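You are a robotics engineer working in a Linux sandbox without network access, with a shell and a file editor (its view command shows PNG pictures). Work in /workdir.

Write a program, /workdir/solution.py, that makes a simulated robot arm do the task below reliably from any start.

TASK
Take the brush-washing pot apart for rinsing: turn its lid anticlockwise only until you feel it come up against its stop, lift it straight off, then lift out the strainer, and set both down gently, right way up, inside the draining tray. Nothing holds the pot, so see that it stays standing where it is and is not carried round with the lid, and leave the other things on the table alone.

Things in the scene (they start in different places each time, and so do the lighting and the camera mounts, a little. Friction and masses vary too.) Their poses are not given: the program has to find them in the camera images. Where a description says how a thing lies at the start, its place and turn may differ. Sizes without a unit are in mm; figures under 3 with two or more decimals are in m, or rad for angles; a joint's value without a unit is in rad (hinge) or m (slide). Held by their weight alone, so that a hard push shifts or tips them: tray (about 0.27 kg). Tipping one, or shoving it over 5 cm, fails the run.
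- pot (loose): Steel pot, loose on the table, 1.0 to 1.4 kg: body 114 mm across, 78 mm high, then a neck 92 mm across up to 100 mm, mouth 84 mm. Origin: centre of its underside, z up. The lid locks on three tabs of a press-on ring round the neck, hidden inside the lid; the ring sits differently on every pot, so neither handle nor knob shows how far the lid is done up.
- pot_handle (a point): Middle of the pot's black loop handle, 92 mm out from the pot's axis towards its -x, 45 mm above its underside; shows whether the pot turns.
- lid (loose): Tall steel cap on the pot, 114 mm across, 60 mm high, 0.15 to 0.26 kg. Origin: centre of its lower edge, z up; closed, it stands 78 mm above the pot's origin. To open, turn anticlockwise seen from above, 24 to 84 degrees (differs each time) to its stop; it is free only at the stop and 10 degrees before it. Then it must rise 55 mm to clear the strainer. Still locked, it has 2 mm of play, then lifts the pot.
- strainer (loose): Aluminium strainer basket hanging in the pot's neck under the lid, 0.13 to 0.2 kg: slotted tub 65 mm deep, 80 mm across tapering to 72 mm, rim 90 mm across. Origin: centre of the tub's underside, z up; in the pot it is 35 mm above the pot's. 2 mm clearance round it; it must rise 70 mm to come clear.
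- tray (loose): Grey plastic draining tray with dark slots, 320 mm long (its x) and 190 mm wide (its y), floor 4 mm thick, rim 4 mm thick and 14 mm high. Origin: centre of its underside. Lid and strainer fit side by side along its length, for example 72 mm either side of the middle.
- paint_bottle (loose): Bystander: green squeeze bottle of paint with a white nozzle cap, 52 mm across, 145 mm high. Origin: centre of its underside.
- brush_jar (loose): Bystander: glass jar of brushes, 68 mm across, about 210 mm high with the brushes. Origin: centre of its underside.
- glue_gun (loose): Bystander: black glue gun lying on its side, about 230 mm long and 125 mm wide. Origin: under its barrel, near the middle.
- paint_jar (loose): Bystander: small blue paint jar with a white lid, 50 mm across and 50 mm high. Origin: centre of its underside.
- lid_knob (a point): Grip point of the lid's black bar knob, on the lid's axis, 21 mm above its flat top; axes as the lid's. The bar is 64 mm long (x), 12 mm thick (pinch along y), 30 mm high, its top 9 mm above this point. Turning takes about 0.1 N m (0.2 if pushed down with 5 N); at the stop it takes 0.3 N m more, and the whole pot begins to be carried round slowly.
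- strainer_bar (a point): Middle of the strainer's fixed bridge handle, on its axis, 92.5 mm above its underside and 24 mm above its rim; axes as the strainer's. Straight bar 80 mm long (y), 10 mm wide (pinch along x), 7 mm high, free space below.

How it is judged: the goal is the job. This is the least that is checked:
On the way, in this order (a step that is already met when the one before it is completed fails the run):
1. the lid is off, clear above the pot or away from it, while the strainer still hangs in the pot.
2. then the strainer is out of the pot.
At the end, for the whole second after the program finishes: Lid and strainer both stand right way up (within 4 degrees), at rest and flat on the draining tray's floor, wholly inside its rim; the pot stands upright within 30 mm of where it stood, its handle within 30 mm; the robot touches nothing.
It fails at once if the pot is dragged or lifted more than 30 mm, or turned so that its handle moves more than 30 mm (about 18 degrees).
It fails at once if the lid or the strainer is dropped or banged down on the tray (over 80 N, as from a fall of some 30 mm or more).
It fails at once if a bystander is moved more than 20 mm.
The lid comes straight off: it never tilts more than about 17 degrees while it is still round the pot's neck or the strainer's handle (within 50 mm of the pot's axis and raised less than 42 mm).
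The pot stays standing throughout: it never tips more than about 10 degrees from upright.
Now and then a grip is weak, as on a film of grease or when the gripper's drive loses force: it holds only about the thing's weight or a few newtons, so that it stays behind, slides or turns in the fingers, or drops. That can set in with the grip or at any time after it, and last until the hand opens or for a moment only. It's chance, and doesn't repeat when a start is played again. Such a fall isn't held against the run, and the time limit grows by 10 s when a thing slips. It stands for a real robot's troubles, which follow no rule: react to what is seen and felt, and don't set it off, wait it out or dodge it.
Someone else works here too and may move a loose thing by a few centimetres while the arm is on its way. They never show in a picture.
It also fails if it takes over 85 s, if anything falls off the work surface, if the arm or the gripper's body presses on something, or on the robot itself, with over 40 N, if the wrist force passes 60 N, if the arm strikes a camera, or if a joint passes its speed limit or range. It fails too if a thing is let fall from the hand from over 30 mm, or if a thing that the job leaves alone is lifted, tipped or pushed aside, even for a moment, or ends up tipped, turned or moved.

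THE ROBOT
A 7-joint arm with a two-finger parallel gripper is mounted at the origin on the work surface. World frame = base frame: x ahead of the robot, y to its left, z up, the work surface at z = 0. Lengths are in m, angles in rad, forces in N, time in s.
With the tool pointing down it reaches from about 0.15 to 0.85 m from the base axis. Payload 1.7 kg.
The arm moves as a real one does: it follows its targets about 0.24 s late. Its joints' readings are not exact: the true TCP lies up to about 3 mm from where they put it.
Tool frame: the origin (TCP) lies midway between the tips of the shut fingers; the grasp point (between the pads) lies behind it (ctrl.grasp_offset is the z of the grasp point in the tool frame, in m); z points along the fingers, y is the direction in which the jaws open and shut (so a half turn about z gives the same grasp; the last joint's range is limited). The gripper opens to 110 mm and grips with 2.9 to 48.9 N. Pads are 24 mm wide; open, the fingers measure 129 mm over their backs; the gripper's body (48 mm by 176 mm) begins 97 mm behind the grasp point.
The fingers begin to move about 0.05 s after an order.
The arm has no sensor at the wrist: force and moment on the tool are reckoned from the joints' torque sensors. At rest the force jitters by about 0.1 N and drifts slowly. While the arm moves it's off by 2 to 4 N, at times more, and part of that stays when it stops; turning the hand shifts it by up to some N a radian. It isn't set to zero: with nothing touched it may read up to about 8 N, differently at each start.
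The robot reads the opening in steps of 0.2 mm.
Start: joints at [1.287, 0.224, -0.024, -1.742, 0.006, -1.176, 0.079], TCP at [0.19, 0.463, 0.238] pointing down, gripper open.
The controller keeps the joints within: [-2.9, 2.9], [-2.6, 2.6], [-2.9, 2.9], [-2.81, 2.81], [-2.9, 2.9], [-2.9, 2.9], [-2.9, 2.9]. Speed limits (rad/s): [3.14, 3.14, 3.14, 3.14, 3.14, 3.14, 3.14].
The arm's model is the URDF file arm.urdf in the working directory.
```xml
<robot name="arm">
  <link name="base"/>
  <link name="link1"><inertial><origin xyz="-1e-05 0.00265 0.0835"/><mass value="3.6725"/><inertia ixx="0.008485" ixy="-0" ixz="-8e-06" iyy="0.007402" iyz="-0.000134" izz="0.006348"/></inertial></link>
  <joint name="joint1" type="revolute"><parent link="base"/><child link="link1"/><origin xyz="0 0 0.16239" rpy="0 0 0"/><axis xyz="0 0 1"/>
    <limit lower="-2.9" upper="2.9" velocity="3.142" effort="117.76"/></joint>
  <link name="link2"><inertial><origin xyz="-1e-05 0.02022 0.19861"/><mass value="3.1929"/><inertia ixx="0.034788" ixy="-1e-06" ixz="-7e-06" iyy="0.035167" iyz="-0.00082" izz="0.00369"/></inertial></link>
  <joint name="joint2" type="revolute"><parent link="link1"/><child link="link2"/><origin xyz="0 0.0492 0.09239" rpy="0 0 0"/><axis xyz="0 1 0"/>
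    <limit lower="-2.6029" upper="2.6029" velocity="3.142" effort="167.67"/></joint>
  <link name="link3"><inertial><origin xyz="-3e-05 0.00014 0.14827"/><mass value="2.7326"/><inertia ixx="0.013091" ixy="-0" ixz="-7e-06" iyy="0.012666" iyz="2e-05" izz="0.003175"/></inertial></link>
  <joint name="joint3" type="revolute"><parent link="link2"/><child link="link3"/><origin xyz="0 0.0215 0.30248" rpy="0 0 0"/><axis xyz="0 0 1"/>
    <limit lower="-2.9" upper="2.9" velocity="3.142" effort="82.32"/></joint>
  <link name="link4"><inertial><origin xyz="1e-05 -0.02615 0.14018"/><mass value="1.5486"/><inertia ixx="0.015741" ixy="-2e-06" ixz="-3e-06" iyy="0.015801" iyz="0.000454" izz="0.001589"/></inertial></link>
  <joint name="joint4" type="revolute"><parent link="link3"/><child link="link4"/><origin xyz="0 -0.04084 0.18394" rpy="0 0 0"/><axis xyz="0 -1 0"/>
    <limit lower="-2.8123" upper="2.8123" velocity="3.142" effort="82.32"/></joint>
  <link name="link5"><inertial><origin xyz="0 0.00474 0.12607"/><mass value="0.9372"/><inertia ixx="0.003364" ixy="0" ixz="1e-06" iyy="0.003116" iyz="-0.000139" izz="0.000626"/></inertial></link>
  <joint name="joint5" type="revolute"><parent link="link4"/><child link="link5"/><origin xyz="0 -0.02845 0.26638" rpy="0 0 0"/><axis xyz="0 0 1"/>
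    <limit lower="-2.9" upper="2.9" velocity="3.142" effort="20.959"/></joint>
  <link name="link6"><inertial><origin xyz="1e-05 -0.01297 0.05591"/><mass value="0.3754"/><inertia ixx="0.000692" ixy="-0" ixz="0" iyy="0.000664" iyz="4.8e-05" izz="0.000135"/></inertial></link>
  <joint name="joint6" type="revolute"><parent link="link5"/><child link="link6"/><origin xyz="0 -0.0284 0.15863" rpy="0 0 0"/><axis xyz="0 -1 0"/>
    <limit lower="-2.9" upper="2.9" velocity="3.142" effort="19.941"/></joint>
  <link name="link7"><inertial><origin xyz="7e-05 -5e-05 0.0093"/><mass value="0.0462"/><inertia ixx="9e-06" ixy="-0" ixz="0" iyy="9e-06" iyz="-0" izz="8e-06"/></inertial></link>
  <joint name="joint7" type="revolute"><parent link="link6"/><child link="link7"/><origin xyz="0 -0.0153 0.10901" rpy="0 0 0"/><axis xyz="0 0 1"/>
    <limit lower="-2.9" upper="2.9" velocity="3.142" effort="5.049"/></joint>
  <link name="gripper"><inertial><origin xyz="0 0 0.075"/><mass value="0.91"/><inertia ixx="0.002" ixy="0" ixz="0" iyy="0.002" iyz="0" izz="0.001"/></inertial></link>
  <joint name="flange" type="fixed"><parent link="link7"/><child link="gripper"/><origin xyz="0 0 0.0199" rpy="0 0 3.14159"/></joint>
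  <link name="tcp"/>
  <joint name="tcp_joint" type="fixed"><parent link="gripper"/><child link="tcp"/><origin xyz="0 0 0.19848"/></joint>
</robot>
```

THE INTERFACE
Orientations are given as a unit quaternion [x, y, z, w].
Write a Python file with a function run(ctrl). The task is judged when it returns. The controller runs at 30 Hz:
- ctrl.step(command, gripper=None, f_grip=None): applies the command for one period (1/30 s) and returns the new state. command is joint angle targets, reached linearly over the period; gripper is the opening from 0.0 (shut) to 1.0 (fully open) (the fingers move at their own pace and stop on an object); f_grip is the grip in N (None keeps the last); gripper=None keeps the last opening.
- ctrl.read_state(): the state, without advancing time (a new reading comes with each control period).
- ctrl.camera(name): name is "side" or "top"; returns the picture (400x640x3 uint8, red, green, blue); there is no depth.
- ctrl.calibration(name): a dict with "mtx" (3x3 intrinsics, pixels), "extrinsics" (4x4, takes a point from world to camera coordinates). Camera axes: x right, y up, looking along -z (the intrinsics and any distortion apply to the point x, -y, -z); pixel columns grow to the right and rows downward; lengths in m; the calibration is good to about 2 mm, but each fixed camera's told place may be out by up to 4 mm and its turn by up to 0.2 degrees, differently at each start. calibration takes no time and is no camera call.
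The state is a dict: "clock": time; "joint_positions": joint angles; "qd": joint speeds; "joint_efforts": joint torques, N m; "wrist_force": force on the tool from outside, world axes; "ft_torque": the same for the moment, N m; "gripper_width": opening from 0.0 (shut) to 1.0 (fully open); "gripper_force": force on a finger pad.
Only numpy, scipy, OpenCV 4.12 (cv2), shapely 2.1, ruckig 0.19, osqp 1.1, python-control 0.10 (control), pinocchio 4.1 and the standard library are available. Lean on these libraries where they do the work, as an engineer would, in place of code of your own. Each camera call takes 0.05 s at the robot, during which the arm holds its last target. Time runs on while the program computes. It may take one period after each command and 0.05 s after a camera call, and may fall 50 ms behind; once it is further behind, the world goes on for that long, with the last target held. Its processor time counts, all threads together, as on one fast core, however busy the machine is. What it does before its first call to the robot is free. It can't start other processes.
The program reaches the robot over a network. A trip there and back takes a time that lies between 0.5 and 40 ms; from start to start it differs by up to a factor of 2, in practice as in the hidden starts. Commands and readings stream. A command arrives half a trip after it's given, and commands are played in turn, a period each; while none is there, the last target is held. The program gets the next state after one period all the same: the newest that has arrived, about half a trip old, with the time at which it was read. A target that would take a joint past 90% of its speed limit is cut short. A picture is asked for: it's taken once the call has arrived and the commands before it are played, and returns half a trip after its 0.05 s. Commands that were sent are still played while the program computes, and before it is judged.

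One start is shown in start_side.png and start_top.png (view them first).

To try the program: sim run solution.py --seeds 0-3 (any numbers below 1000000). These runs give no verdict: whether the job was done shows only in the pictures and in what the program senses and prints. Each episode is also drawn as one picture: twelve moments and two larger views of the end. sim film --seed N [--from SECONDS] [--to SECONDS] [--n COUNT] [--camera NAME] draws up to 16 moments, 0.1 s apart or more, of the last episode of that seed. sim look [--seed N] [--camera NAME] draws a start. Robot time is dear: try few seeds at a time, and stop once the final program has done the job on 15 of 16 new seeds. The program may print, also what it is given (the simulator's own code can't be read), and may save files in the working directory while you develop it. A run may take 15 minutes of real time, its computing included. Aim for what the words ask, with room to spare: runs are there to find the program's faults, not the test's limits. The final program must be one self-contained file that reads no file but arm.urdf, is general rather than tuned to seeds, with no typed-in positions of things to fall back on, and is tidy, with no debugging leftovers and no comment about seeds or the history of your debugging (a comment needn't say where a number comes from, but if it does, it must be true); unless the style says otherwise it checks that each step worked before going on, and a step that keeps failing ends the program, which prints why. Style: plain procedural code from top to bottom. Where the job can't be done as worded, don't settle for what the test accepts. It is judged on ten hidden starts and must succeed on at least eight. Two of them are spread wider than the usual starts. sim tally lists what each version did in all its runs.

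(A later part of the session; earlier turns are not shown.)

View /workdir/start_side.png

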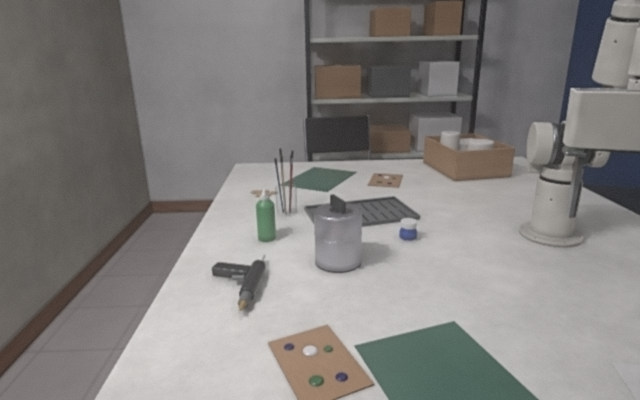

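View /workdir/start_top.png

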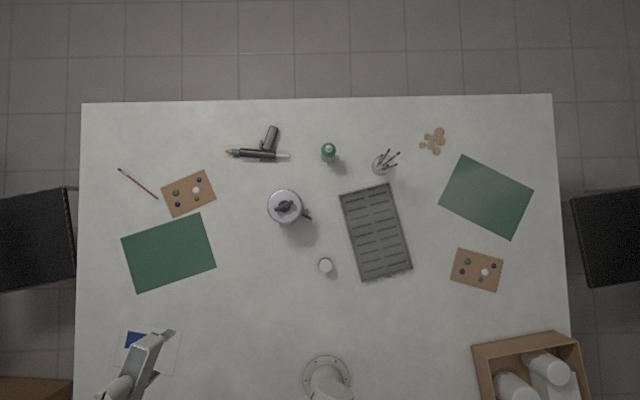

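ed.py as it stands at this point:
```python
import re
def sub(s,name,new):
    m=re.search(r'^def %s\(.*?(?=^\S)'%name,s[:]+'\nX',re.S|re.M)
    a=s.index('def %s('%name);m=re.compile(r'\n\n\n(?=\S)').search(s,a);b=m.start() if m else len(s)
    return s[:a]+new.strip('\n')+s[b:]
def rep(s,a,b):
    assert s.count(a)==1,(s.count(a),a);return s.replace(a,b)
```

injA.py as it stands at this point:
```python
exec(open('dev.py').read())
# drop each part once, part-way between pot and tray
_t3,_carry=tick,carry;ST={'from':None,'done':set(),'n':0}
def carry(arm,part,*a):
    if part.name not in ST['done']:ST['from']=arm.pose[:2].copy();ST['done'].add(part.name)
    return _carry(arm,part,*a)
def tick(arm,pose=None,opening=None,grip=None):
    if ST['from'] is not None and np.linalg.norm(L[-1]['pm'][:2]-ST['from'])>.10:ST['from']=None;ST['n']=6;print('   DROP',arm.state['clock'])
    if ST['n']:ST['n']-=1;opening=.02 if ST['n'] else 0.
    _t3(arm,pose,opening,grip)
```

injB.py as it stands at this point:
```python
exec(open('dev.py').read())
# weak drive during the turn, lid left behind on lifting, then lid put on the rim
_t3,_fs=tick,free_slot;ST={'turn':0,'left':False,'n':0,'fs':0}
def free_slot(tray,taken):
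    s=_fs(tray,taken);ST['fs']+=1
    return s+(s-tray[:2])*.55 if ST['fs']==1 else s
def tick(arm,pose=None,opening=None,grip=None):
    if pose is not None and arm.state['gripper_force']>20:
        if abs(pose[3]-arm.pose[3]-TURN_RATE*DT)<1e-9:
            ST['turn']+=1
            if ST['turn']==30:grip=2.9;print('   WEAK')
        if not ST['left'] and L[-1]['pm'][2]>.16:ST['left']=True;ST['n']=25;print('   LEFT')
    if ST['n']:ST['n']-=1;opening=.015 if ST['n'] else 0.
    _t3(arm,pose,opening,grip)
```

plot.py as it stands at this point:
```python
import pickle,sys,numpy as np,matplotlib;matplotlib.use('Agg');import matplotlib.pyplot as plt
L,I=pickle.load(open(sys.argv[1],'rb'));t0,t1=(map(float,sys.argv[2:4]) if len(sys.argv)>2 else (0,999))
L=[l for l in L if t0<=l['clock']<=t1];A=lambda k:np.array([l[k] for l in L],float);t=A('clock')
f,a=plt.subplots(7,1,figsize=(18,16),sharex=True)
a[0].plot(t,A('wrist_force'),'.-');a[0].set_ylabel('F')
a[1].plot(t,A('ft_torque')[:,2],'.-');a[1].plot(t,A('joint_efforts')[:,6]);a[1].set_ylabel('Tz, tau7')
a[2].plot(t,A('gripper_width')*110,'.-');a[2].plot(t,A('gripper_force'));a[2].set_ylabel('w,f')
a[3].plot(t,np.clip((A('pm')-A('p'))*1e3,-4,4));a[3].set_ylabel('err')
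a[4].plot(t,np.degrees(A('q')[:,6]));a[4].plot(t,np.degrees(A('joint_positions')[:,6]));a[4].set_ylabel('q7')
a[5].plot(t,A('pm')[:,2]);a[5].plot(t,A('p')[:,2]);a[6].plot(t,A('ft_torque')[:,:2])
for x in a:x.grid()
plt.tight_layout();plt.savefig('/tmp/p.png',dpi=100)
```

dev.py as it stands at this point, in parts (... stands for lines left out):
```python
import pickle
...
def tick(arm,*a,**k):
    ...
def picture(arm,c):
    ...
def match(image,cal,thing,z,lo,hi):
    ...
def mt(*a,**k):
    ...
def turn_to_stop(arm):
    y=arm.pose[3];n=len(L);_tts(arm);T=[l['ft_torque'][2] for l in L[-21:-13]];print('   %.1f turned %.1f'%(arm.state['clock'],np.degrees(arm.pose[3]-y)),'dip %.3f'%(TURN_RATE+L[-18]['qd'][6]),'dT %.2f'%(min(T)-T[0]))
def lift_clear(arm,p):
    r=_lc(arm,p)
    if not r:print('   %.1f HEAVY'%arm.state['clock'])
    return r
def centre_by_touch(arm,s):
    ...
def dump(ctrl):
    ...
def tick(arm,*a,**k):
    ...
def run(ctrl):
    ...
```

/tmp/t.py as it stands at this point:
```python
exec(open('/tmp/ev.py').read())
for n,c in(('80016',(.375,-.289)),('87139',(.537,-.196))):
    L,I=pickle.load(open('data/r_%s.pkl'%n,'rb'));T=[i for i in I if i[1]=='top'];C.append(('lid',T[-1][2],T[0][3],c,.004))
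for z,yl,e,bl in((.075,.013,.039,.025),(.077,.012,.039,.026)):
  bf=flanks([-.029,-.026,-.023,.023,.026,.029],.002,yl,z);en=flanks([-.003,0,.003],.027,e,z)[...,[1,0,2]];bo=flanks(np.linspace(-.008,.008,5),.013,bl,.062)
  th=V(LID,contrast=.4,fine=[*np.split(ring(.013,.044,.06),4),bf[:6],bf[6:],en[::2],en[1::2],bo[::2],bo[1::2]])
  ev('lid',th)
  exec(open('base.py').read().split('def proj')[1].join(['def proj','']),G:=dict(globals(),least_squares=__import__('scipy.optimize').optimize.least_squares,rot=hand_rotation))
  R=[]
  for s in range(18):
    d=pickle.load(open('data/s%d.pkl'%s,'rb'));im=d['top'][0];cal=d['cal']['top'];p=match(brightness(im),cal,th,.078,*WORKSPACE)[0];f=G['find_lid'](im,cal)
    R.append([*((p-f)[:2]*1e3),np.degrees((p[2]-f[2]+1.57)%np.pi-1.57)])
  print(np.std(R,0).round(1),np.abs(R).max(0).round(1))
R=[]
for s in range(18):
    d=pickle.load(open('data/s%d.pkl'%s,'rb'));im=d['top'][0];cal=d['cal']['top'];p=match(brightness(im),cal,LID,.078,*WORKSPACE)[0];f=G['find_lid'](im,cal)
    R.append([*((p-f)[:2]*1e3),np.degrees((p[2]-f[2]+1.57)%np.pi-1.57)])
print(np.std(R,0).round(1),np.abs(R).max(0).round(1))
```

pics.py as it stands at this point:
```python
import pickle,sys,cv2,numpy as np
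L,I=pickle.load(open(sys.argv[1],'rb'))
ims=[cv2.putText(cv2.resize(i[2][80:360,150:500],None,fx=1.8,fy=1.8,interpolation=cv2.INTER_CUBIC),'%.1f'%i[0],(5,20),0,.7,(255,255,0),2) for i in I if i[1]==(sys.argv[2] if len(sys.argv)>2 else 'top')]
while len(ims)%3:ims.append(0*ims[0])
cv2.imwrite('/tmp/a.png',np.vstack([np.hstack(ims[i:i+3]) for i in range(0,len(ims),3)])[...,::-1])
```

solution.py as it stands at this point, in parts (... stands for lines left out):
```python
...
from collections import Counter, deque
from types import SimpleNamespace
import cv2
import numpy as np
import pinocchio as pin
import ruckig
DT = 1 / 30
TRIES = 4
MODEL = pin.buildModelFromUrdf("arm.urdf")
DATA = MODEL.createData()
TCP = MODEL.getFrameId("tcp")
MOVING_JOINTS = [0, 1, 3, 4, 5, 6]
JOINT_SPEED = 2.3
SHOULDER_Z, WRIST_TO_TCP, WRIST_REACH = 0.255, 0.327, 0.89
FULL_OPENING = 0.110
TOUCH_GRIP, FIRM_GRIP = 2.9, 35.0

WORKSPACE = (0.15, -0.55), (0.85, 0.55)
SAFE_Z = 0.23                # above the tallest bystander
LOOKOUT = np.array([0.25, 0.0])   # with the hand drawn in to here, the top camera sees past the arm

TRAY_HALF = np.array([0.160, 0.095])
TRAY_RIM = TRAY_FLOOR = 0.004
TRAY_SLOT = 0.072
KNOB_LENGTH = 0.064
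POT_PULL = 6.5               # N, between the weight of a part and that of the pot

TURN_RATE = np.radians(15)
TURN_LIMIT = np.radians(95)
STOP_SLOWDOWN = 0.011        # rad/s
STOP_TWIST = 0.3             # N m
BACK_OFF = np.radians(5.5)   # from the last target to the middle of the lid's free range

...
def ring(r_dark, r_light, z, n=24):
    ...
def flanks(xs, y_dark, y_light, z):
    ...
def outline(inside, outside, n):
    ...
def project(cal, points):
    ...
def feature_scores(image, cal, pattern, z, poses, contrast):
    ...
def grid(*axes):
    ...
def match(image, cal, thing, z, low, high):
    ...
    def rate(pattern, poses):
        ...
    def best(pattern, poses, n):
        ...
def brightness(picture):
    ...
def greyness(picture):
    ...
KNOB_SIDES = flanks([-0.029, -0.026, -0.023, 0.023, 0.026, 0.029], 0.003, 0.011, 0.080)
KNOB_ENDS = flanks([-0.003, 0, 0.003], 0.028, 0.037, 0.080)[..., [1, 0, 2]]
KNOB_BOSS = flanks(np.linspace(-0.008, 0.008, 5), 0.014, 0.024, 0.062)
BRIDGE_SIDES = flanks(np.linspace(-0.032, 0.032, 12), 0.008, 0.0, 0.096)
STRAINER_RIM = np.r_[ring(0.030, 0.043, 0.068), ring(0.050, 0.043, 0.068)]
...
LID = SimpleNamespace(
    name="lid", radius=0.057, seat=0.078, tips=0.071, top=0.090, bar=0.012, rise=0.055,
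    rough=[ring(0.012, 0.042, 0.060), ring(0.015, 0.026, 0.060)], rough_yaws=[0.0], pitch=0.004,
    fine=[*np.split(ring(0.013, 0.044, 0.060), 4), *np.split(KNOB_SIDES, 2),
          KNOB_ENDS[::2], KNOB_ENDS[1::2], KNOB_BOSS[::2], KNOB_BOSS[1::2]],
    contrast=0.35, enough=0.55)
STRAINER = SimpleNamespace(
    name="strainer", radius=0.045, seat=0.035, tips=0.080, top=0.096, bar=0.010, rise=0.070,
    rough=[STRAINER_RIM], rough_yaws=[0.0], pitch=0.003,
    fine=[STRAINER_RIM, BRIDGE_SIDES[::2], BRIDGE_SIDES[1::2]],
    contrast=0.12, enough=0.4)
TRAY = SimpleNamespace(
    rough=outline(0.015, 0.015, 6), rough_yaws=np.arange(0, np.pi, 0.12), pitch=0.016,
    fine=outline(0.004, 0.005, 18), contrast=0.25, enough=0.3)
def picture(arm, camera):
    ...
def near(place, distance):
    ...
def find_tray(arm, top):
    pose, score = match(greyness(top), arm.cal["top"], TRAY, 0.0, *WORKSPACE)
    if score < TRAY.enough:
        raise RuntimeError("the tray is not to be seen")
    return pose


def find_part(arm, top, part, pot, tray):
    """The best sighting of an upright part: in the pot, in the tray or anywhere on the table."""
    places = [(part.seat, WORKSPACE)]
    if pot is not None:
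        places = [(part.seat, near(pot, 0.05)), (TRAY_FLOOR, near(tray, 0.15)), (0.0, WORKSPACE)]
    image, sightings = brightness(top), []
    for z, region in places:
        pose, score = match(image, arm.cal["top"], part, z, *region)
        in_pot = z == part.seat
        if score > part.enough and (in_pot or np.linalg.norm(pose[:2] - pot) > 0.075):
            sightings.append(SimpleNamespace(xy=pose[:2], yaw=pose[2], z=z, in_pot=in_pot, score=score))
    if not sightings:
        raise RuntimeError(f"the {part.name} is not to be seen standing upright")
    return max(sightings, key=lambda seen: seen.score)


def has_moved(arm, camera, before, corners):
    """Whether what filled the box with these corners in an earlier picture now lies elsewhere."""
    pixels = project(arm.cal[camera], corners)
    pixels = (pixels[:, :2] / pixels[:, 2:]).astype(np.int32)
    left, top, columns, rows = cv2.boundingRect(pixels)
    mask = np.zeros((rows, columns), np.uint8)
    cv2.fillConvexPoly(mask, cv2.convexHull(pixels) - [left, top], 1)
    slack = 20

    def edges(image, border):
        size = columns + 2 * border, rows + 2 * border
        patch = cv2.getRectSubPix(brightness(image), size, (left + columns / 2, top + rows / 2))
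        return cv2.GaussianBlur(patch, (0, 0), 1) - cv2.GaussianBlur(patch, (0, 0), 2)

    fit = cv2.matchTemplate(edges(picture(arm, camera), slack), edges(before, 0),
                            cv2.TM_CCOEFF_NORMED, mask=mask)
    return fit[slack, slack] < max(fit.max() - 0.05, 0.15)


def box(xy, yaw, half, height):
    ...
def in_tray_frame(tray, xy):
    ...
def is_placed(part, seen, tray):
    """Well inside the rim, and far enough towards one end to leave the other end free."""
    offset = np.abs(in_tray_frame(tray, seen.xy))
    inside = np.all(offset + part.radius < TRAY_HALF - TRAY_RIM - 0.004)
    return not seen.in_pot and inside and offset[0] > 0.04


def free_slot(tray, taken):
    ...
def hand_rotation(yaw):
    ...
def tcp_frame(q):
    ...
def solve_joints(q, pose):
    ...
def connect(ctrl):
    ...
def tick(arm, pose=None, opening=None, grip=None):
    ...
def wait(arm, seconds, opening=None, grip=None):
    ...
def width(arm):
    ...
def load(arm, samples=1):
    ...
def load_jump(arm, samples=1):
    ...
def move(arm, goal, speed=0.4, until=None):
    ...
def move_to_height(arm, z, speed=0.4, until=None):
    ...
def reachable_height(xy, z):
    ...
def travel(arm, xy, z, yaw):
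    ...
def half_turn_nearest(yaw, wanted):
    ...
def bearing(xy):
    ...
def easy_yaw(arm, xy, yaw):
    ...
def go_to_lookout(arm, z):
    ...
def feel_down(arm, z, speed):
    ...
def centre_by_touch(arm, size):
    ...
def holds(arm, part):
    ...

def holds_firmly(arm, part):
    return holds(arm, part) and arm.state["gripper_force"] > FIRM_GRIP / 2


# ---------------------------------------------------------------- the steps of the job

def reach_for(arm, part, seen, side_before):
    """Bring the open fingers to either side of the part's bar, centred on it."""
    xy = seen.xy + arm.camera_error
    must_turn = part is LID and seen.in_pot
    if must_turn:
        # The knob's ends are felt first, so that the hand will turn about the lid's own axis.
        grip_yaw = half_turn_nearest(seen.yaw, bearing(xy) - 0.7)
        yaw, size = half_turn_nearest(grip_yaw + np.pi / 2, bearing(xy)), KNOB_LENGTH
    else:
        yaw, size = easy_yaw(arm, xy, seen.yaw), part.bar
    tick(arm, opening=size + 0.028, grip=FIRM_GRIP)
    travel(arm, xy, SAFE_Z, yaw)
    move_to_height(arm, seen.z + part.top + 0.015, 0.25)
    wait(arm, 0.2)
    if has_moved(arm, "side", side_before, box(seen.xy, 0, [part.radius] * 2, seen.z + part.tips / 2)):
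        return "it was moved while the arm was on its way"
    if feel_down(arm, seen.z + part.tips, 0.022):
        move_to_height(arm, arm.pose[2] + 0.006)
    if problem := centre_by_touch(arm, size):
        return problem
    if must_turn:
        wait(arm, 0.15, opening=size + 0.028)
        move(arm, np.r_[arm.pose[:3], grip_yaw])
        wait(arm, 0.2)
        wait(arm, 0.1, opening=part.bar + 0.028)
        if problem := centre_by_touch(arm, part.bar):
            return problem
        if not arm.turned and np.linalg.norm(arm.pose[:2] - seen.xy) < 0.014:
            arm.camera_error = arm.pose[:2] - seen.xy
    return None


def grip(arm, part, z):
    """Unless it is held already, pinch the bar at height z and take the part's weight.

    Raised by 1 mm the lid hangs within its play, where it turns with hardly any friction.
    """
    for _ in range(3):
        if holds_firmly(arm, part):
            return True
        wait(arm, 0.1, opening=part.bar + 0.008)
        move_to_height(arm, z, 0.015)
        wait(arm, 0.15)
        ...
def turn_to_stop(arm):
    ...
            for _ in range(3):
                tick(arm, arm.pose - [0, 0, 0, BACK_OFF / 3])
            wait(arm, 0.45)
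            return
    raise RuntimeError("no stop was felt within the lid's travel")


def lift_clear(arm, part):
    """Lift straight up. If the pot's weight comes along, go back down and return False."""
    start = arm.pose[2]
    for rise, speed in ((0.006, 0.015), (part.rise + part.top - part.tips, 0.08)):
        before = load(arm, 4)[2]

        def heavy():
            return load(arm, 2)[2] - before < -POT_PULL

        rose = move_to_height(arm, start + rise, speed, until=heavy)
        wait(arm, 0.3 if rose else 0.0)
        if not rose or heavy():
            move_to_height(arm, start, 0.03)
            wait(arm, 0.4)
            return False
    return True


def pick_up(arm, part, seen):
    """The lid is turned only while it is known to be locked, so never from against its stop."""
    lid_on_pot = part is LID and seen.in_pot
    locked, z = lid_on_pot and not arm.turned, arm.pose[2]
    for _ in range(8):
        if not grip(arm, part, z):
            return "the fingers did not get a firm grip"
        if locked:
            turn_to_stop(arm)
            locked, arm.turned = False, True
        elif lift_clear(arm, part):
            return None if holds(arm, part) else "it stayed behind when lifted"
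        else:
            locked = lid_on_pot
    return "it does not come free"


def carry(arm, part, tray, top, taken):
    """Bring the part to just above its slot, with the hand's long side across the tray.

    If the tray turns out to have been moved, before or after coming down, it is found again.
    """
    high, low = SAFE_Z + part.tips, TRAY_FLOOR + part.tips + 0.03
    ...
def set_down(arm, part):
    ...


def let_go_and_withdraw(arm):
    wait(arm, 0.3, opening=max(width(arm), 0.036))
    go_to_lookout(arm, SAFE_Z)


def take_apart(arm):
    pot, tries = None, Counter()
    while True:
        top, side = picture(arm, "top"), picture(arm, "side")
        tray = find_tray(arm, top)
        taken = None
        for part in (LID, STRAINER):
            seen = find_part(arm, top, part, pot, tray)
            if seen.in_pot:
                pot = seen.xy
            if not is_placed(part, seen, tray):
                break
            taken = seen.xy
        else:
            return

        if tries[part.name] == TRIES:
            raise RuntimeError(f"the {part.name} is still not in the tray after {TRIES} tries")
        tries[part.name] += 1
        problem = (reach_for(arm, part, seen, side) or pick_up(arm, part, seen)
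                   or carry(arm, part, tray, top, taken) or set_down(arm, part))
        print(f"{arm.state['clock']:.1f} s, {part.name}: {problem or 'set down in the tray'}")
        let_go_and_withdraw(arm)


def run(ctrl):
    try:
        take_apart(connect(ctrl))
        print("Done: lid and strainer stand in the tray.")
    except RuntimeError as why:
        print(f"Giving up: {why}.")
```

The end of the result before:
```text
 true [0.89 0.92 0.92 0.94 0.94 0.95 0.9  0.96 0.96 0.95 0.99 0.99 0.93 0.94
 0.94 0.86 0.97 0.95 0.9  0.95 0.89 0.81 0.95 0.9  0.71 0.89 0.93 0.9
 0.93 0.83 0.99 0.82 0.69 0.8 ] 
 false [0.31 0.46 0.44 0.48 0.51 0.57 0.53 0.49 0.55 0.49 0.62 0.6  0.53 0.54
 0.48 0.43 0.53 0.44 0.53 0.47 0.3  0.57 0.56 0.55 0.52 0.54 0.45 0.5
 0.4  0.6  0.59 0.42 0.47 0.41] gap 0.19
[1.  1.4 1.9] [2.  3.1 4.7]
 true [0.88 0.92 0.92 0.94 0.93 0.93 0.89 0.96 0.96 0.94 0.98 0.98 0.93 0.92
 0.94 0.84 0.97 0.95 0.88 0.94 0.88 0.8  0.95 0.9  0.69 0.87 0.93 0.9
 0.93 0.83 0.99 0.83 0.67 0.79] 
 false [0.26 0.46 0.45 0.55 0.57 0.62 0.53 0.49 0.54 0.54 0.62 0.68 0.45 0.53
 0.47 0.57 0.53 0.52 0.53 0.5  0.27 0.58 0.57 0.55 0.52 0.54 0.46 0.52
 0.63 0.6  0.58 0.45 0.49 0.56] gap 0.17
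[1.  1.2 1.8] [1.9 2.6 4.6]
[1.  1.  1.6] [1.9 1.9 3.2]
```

```bash
cd /workdir; python - <<'E'
from ed import *
s=open('solution.py').read()
s=sub(s,'find_part','''
def find_part(arm, top, part, pot, tray):
    """The best sighting of an upright part: in the pot, in the tray or anywhere on the table."""
    places = [(part.seat, WORKSPACE, part.enough)]
    if pot is not None:
        # Out among the other things there are more look-alikes, so more is asked there.
        places = [(part.seat, near(pot, 0.05), part.enough),
                  (TRAY_FLOOR, near(tray, 0.15), part.enough),
                  (0.0, WORKSPACE, 1.25 * part.enough)]
    image, sightings = brightness(top), []
    for z, region, enough in places:
        pose, score = match(image, arm.cal["top"], part, z, *region)
        in_pot = z == part.seat
        if score > enough and (in_pot or np.linalg.norm(pose[:2] - pot) > 0.075):
            sightings.append(SimpleNamespace(xy=pose[:2], yaw=pose[2], z=z, in_pot=in_pot, score=score))
    if not sightings:
        raise RuntimeError(f"the {part.name} is not to be seen standing upright")
    return max(sightings, key=lambda seen: seen.score)
''')
s=rep(s,"TRAY_RIM - 0.004","TRAY_RIM - 0.008")
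s=sub(s,'reach_for','''
def reach_for(arm, part, seen, side_before):
    """Bring the open fingers to either side of the part's bar, centred on it."""
    xy = seen.xy + arm.camera_error
    lid_on_pot = part is LID and seen.in_pot
    if lid_on_pot:
        grip_yaw = half_turn_nearest(seen.yaw, bearing(xy) - TURN_LIMIT / 2)
    else:
        grip_yaw = easy_yaw(arm, xy, seen.yaw)
    # The knob's ends are felt first, so that the hand will turn about the lid's own axis.
    ends_first = lid_on_pot and not arm.turned
    if ends_first:
        yaw, size = half_turn_nearest(grip_yaw + np.pi / 2, bearing(xy)), KNOB_LENGTH
    else:
        yaw, size = grip_yaw, part.bar

    tick(arm, opening=size + PLAY, grip=FIRM_GRIP)
    travel(arm, xy, SAFE_Z, yaw)
    move_to_height(arm, max(seen.z + part.top, 2 * part.radius) + 0.015, 0.25)
    wait(arm, 0.2)
    if has_moved(arm, "side", side_before, box(seen.xy, 0, [part.radius] * 2, seen.z + part.tips / 2)):
        return "it was moved while the arm was on its way"
    if feel_down(arm, seen.z + part.tips, 0.022):
        move_to_height(arm, arm.pose[2] + 0.006)
    if problem := centre_by_touch(arm, size):
        return problem

    if ends_first:
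        wait(arm, 0.15, opening=size + PLAY)
        move(arm, np.r_[arm.pose[:3], grip_yaw])
        wait(arm, 0.2)
        wait(arm, 0.1, opening=part.bar + PLAY)
        if problem := centre_by_touch(arm, part.bar):
            return problem
        if np.linalg.norm(arm.pose[:2] - seen.xy) < PLAY / 2:
            arm.camera_error = arm.pose[:2] - seen.xy
    return None
''')
s=rep(s,"TOUCH_GRIP, FIRM_GRIP = 2.9, 35.0\n","TOUCH_GRIP, FIRM_GRIP = 2.9, 35.0\nPLAY = 0.028                 # extra opening round a bar, for the camera's and the arm's errors\n")
s=s.replace('PLAY','SPARE')
s=sub(s,'grip','''
def grip(arm, part):
    """Pinch the bar afresh and take the part's weight. Returns the upward force felt empty-handed.

    Raised by 1 mm the lid hangs within its play, where it turns with hardly any friction.
    """
    wait(arm, 0.3, opening=part.bar + 0.008)
    empty = load(arm, 3)[2]
    wait(arm, 0.25, opening=0.0, grip=5.0)
    wait(arm, 0.15, grip=FIRM_GRIP)
    move_to_height(arm, arm.pose[2] + 0.001)
    wait(arm, 0.45)
    return empty
''')
s=sub(s,'lift_clear','''
def lift_clear(arm, part, empty):
    """Lift straight up, first only a little. If the pot comes along, go back and return False."""
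    start = arm.pose[2]
    for rise, speed in ((0.006, 0.015), (part.rise + part.top - part.tips, 0.08)):
        # If the hand was pressing down, the end of that pressure must not count as a pull.
        now = load(arm, 4)[2]
        limit = np.clip(empty, now - 3.5, now) - POT_PULL

        def heavy():
            return load(arm, 2)[2] < limit

        rose = move_to_height(arm, start + rise, speed, until=heavy)
        wait(arm, 0.3 if rose else 0.0)
        if not rose or heavy():
            move_to_height(arm, start, 0.03)
            wait(arm, 0.4)
            return False
    return True
''')
s=sub(s,'pick_up','''
def pick_up(arm, part, seen):
    """Grip, unlock and lift. The lid is turned only while it is known to be locked."""
    lid_on_pot = part is LID and seen.in_pot
    locked = lid_on_pot and not arm.turned
    empty = grip(arm, part)
    for _ in range(8):
        if not holds_firmly(arm, part):
            empty = grip(arm, part)
        elif locked:
            turn_to_stop(arm)
            locked, arm.turned = False, True
        elif lift_clear(arm, part, empty):
            return None if holds(arm, part) else "it stayed behind when lifted"
        else:
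            locked = lid_on_pot
    return "it does not come free" if holds_firmly(arm, part) else "the grip stays weak"
''')
open('solution.py','w').write(s)
d=open('dev.py').read().replace('def lift_clear(arm,p):\n    r=_lc(arm,p)','def lift_clear(arm,p,e):\n    r=_lc(arm,p,e)');open('dev.py','w').write(d)
E
cat > injA.py <<'E'
exec(open('dev.py').read())
# leave each part once on the bare table, from a small height
_carry=carry;DONE=set()
def carry(arm,part,*a):
    if part.name in DONE:return _carry(arm,part,*a)
    DONE.add(part.name);xy=arm.pose[:2]-[.15,0]
    travel(arm,xy,arm.pose[2],arm.pose[3]);move_to_height(arm,part.tips+.025);wait(arm,.3);wait(arm,.4,opening=.02)
    return 'injected drop'
E
sim run injA.py --seeds 16 > /tmp/o.txt; sed -i 's/if ST\[.fs.\]==1 else s/if ST["fs"]==0 else s/' injB.py; sim run injB.py --seeds 7 >> /tmp/o.txt; cat /tmp/o.txt
```

```text
seed 16: ran (89.94 s, 0.64 s of it while the program computed)
  peaks (forces smoothed over 0.04 s; joint_speed as a share of its limit): {'wrist_N': 9.68, 'joint_speed': 0.74}; upsets: ['tray was moved 20 mm at 41.0 s']
  printed:
       0.0 tray 0.0 [0.608 0.189 0.175] 0.89
       0.0 lid 0.078 [ 0.483 -0.321  0.226] 0.99
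       moved? 0.89 max 0.89 [0 0]
       centred by [4.9 1.1]
       centred by [ 0.1 -0.2]
       18.7 turned 69.0 dip 0.014 dT -0.53
    23.5 s, lid: injected drop
       26.3 tray 0.0 [0.607 0.189 0.178] 0.89
       26.3 lid 0.078 [ 0.503 -0.326  1.27 ] 0.03
       26.3 lid 0.004 [0.483 0.092 1.239] 0.05
       26.3 lid 0.0 [ 0.332 -0.317  1.438] 0.98
       moved? 0.87 max 0.87 [0 0]
       centred by [-0.6  0.1]
       moved? 0.76 max 0.76 [0 0]
       moved? -0.28 max 0.68 [-5  1]
       44.2 tray 0.0 [0.627 0.185 0.166] 0.90
       moved? 0.76 max 0.76 [0 0]
       moved? 0.75 max 0.75 [0 0]
    49.9 s, lid: set down in the tray
       52.7 tray 0.0 [0.627 0.184 0.178] 0.92
       52.7 lid 0.078 [ 0.503 -0.326  1.27 ] 0.03
       52.7 lid 0.004 [0.557 0.17  0.177] 0.84
       52.7 lid 0.0 [0.557 0.171 0.174] 0.84
       52.7 strainer 0.035 [ 0.483 -0.324  1.257] 0.83
       52.7 strainer 0.004 [0.567 0.164 0.218] 0.15
       52.7 strainer 0.0 [ 0.481 -0.333  1.284] 0.86
       moved? 0.91 max 0.91 [0 0]
       centred by [-0.9  0.3]
    65.2 s, strainer: injected drop
       68.0 tray 0.0 [0.627 0.184 0.178] 0.92
       68.0 lid 0.078 [ 0.503 -0.325  1.2  ] 0.27
       68.0 lid 0.004 [0.557 0.17  0.162] 0.85
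       68.0 lid 0.0 [0.557 0.171 0.167] 0.85
       68.0 strainer 0.035 [ 0.482 -0.325  1.574] 0.84
       68.0 strainer 0.004 [0.567 0.164 0.22 ] 0.15
       68.0 strainer 0.0 [ 0.48  -0.333  1.574] 0.89
       moved? 0.92 max 0.92 [0 0]
       centred by [0.1 0. ]
       moved? 0.84 max 0.84 [0 0]
       moved? 0.74 max 0.74 [0 0]
    data/r_199642.pkl [0.0049 0.0009]
    85.1 s, strainer: set down in the tray
       88.2 tray 0.0 [0.628 0.184 0.174] 0.93
       88.2 lid 0.078 [ 0.482 -0.33   2.992] 0.23
       88.2 lid 0.004 [0.557 0.17  0.174] 0.85
       88.2 lid 0.0 [0.557 0.171 0.183] 0.85
       88.2 strainer 0.035 [ 0.464 -0.329  1.459] 0.27
       88.2 strainer 0.004 [0.697 0.19  0.132] 0.88
       88.2 strainer 0.0 [0.698 0.191 0.126] 0.88
    Done: lid and strainer stand in the tray.
    data/r_199642.pkl [0.0049 0.0009]
seed 16 drawn, picture: /workdir/pics/film_35_16.png
1 run
seed 7: ran (64.53 s, 0.43 s of it while the program computed)
  peaks (forces smoothed over 0.04 s; joint_speed as a share of its limit): {'wrist_N': 15.54, 'joint_speed': 0.62}
  printed:
       0.0 tray 0.0 [0.455 0.228 0.176] 0.86
       0.0 lid 0.078 [ 0.596 -0.135  1.876] 0.79
       moved? 0.88 max 0.88 [0 0]
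       centred by [0. 0.]
       centred by [4.2 1.3]
       WEAK
       14.2 turned 9.5 dip -0.003 dT -0.02
       16.8 HEAVY
       20.3 turned 38.0 dip 0.029 dT -0.29
       LEFT
    22.5 s, lid: it stayed behind when lifted
       24.7 tray 0.0 [0.455 0.228 0.166] 0.86
       24.7 lid 0.078 [ 0.592 -0.136  2.713] 0.89
       24.7 lid 0.004 [0.584 0.299 2.2  ] 0.03
       24.7 lid 0.0 [ 0.597 -0.144  2.719] 0.86
       moved? 0.87 max 0.87 [0 0]
       centred by [0.4 0.9]
       moved? 0.77 max 0.77 [0 0]
       moved? 0.70 max 0.70 [0 0]
    40.9 s, lid: set down in the tray
       43.5 tray 0.0 [0.456 0.229 0.164] 0.92
       43.5 lid 0.078 [ 0.6   -0.165  0.284] 0.35
       43.5 lid 0.004 [0.385 0.213 0.179] 0.96
       43.5 lid 0.0 [0.385 0.213 0.177] 0.96
       43.5 strainer 0.035 [ 0.595 -0.134  2.47 ] 0.84
       43.5 strainer 0.004 [0.313 0.247 0.235] 0.14
       43.5 strainer 0.0 [ 0.597 -0.138  2.476] 0.87
       moved? 0.88 max 0.88 [0 0]
       centred by [-0.8 -1.1]
       moved? 0.85 max 0.85 [0 0]
       moved? 0.82 max 0.82 [0 0]
    60.1 s, strainer: set down in the tray
       62.8 tray 0.0 [0.456 0.229 0.164] 0.92
       62.8 lid 0.078 [ 0.607 -0.155  0.816] 0.20
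       62.8 lid 0.004 [0.386 0.213 0.173] 0.97
       62.8 lid 0.0 [0.385 0.213 0.165] 0.97
       62.8 strainer 0.035 [ 0.553 -0.121  1.563] 0.21
       62.8 strainer 0.004 [0.528 0.238 0.106] 0.90
       62.8 strainer 0.0 [0.528 0.238 0.239] 0.90
    Done: lid and strainer stand in the tray.
    data/r_71417.pkl [0.0042 0.0013]
seed 7 drawn, picture: /workdir/pics/film_36_7.png
1 run
```

```bash
cd /workdir; python plot.py data/r_199642.pkl 57 66; sim film --seed 16 --from 60 --to 63.5 --n 16 --camera side
```

View /tmp/p.png

```text
picture: /workdir/pics/part_2_16.png
```

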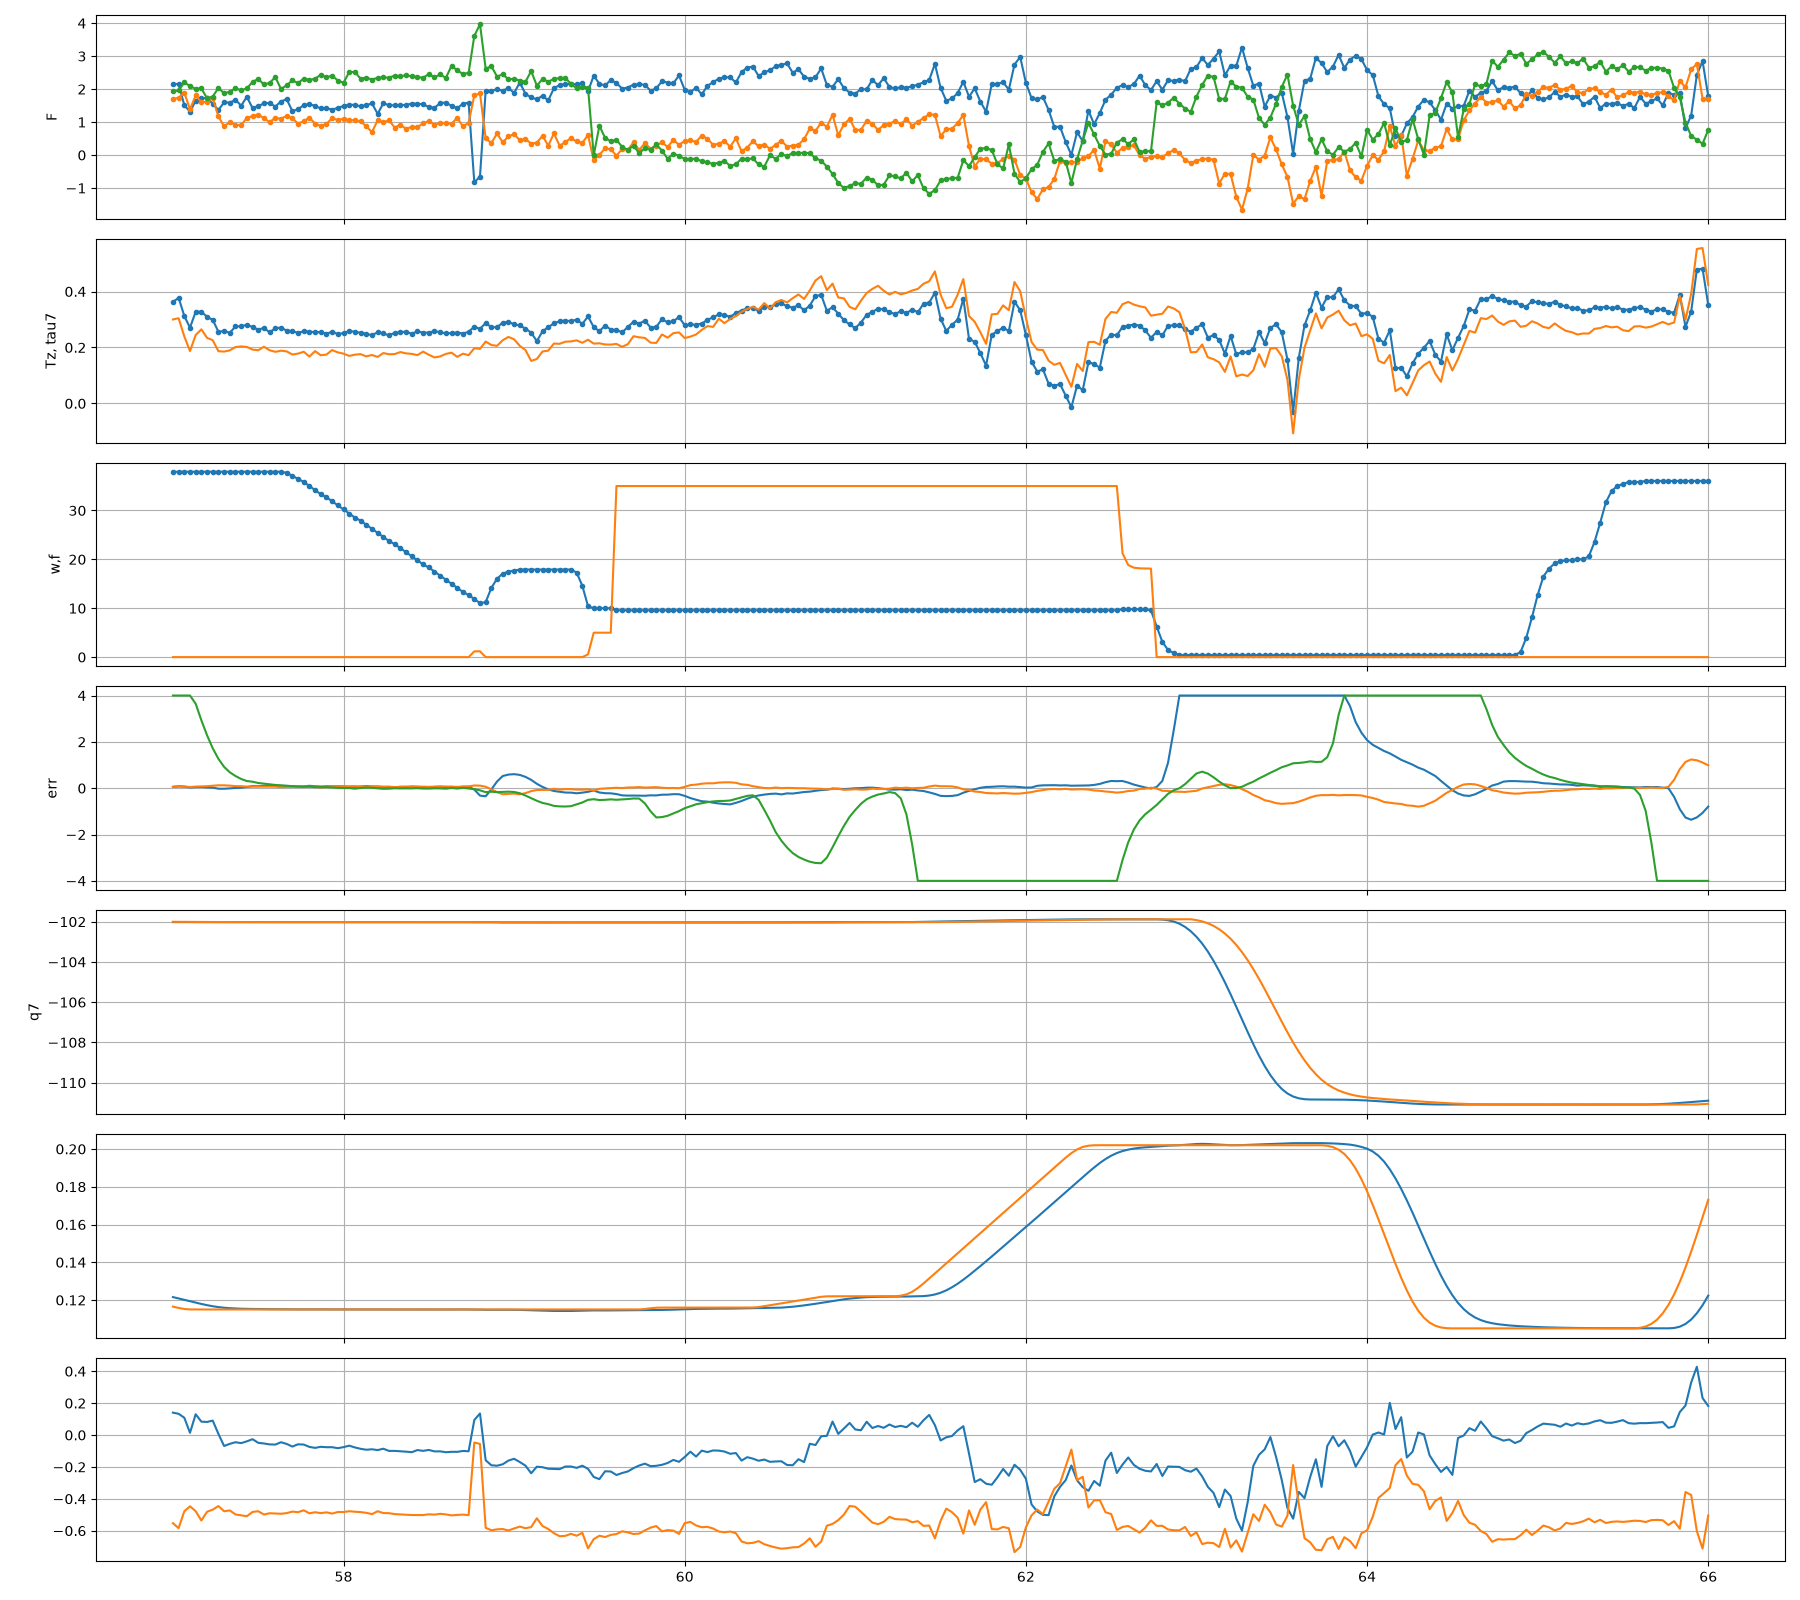

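```bash
cd /workdir; python - <<'E'
from ed import *
s=open('solution.py').read()
s=sub(s,'has_moved','''
def has_moved(arm, camera, before, solid):
    """Whether what filled a solid in an earlier picture now lies somewhere else."""
    mask = silhouette(arm.cal[camera], before, solid)
    left, top, columns, rows = cv2.boundingRect(mask)
    slack = 20

    def edges(image, border):
        size = columns + 2 * border, rows + 2 * border
        patch = cv2.getRectSubPix(brightness(image), size, (left + columns / 2, top + rows / 2))
        return cv2.GaussianBlur(patch, (0, 0), 1) - cv2.GaussianBlur(patch, (0, 0), 2)

    fit = cv2.matchTemplate(edges(picture(arm, camera), slack), edges(before, 0), cv2.TM_CCOEFF_NORMED,
                            mask=mask[top:top + rows, left:left + columns])
    return fit[slack, slack] < max(fit.max() - 0.05, 0.15)


def way_is_clear(arm, scene, part, start, end):
    """Whether nothing like the tall bystanders (thin dark brushes, green bottle) is near a path."""
    thin = cv2.morphologyEx(brightness(scene.top), cv2.MORPH_BLACKHAT, np.ones((5, 5))) > 0.22
    red, green, blue = cv2.split(cv2.blur(scene.top, (3, 3)))
    greens = np.uint8(green > 0.6 * (red + blue))
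    mats = cv2.morphologyEx(greens, cv2.MORPH_OPEN, np.ones((25, 25)))
    suspect = thin | (greens > cv2.dilate(mats, np.ones((31, 31))))
    for known in (tray_solid(scene.tray, 0.012), cylinder(scene.pot, POT_WITH_HANDLE, 0.07),
                  cylinder(start, 0.07, LID.seat + LID.top)):
        suspect &= silhouette(arm.cal["top"], scene.top, known) == 0
    path = np.r_[tuple(cylinder(xy, part.radius + 0.035, SAFE_Z) for xy in (start, end))]
    return np.count_nonzero(suspect & silhouette(arm.cal["top"], scene.top, path)) < 3
''')
s=sub(s,'box','')
s=s.replace('\n\n\n\n\n\n','\n\n\n')
s=rep(s,'def has_moved(','''def cylinder(xy, radius, height):
    return np.r_[ring(radius, radius, 0.0), ring(radius, radius, height)][:, 0] + [*xy, 0]


def tray_solid(tray, margin=0.005):
    hx, hy = TRAY_HALF + margin
    return grid([-hx, hx], [-hy, hy], [0]) @ hand_rotation(tray[2]) + [*tray[:2], 0.008]


def silhouette(cal, image, solid):
    """Mask of the pixels covered by a convex solid, which is given by points on its edges."""
    pixels = project(cal, solid)
    hull = cv2.convexHull((pixels[:, :2] / pixels[:, 2:]).astype(np.int32))
    return cv2.fillConvexPoly(np.zeros(image.shape[:2], np.uint8), hull, 1)


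def has_moved(''')
s=rep(s,"KNOB_LENGTH = 0.064\n","KNOB_LENGTH = 0.064\nPOT_WITH_HANDLE = 0.115      # radius\n")
s=rep(s,"def reach_for(arm, part, seen, side_before):","def reach_for(arm, scene, part, seen, wary):")
s=rep(s,'''    if has_moved(arm, "side", side_before, box(seen.xy, 0, [part.radius] * 2, seen.z + part.tips / 2)):
        return "it was moved while the arm was on its way"
''','''    body = cylinder(seen.xy, part.radius + 0.015, seen.z + part.tips / 2)
    if wary and has_moved(arm, "side", scene.side, body):
        return "it was moved while the arm was on its way"
    if wary and has_moved(arm, "top", scene.top, tray_solid(scene.tray)):
        return "the tray was moved while the arm was on its way"
''')
s=sub(s,'carry','''
def carry(arm, scene, part, seen, taken):
    """Bring the part to just above its slot, with the hand's long side across the tray.

    It goes no higher than it must, in case it falls. A tray that has been moved is found again.
    """
    tray, top = scene.tray, scene.top
    height = SAFE_Z + part.tips
    if way_is_clear(arm, scene, part, seen.xy, free_slot(tray, taken)):
        height = part.seat + part.rise + part.top
    for looks_left in (2, 1, 0):
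        slot = free_slot(tray, taken) + arm.camera_error
        travel(arm, slot, height, easy_yaw(arm, slot, tray[2]))
        if not holds(arm, part):
            return "it slipped out on the way"
        if not (looks_left and has_moved(arm, "top", top, tray_solid(tray))):
            move_to_height(arm, TRAY_FLOOR + part.tips + 0.03, 0.3)
            wait(arm, 0.1)
            if not (looks_left and has_moved(arm, "top", top, tray_solid(tray))):
                return None
        go_to_lookout(arm, height)
        top = picture(arm, "top")
        tray = find_tray(arm, top)
''')
s=sub(s,'take_apart','''
def take_apart(arm):
    scene, tries = SimpleNamespace(pot=None), Counter()
    while True:
        scene.top, scene.side = picture(arm, "top"), picture(arm, "side")
        scene.tray = find_tray(arm, scene.top)
        taken = None
        for part in (LID, STRAINER):
            seen = find_part(arm, scene, part)
            if seen.in_pot:
                scene.pot = seen.xy
            if not is_placed(part, seen, scene.tray):
                break
            taken = seen.xy
        else:
            return

        if tries[part.name] == TRIES:
            raise RuntimeError(f"the {part.name} is still not in the tray after {TRIES} tries")
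        tries[part.name] += 1
        problem = (reach_for(arm, scene, part, seen, wary=tries[part.name] <= 2)
                   or pick_up(arm, part, seen)
                   or carry(arm, scene, part, seen, taken)
                   or set_down(arm, part))
        print(f"{arm.state['clock']:.1f} s, {part.name}: {problem or 'set down in the tray'}")
        let_go_and_withdraw(arm)
''')
s=rep(s,"def find_part(arm, top, part, pot, tray):","def find_part(arm, scene, part):")
s=rep(s,"if pot is not None","if scene.pot is not None");s=rep(s,"near(pot, ","near(scene.pot, ");s=rep(s,"near(tray, ","near(scene.tray, ")
s=rep(s,"image, sightings = brightness(top)","image, sightings = brightness(scene.top)");s=rep(s,"pose[:2] - pot)","pose[:2] - scene.pot)")
open('solution.py','w').write(s)
E
cat > /tmp/t.py <<'E'
src=open('solution.py').read().replace("    return np.count_nonzero(suspect &","    D.append((suspect,silhouette(arm.cal['top'], scene.top, path)))\n    return np.count_nonzero(suspect &")
exec(src);import pickle,glob
D=[];ims=[];cases=[]
for s in range(18):
    d=pickle.load(open('data/s%d.pkl'%s,'rb'));cases.append((np.mean(d['top'],0,dtype=np.float32),d['cal']['top']))
for n in('139492','248343','87139','197169','80016','19816'):
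    L,I=pickle.load(open('data/r_%s.pkl'%n,'rb'));cases.append((I[0][2].astype(np.float32),I[0][3]))
for im,cal in cases:
    arm=SimpleNamespace(cal={'top':cal});sc=SimpleNamespace(top=im,pot=None);sc.tray=find_tray(arm,im);seen=find_part(arm,sc,LID);sc.pot=seen.xy
    a=free_slot(sc.tray,None);b=free_slot(sc.tray,a)
    r=way_is_clear(arm,sc,LID,seen.xy,a),way_is_clear(arm,sc,STRAINER,seen.xy,b)
    v=im.astype(np.uint8);v[D[-1][0]]=(255,0,0)
    for k,c in((-2,(0,0,255)),(-1,(255,255,0))):cv2.drawContours(v,cv2.findContours(D[k][1],0,1)[0],-1,c)
    ims.append(cv2.putText(cv2.resize(v[100:310,190:450],None,fx=1.28,fy=1.28),str([int(x) for x in r]),(5,260),0,.6,(255,255,255),2))
cv2.imwrite('/tmp/a.png',np.vstack([np.hstack(ims[i:i+6]) for i in range(0,24,6)])[...,::-1])
E
python /tmp/t.py
```

View /tmp/a.png

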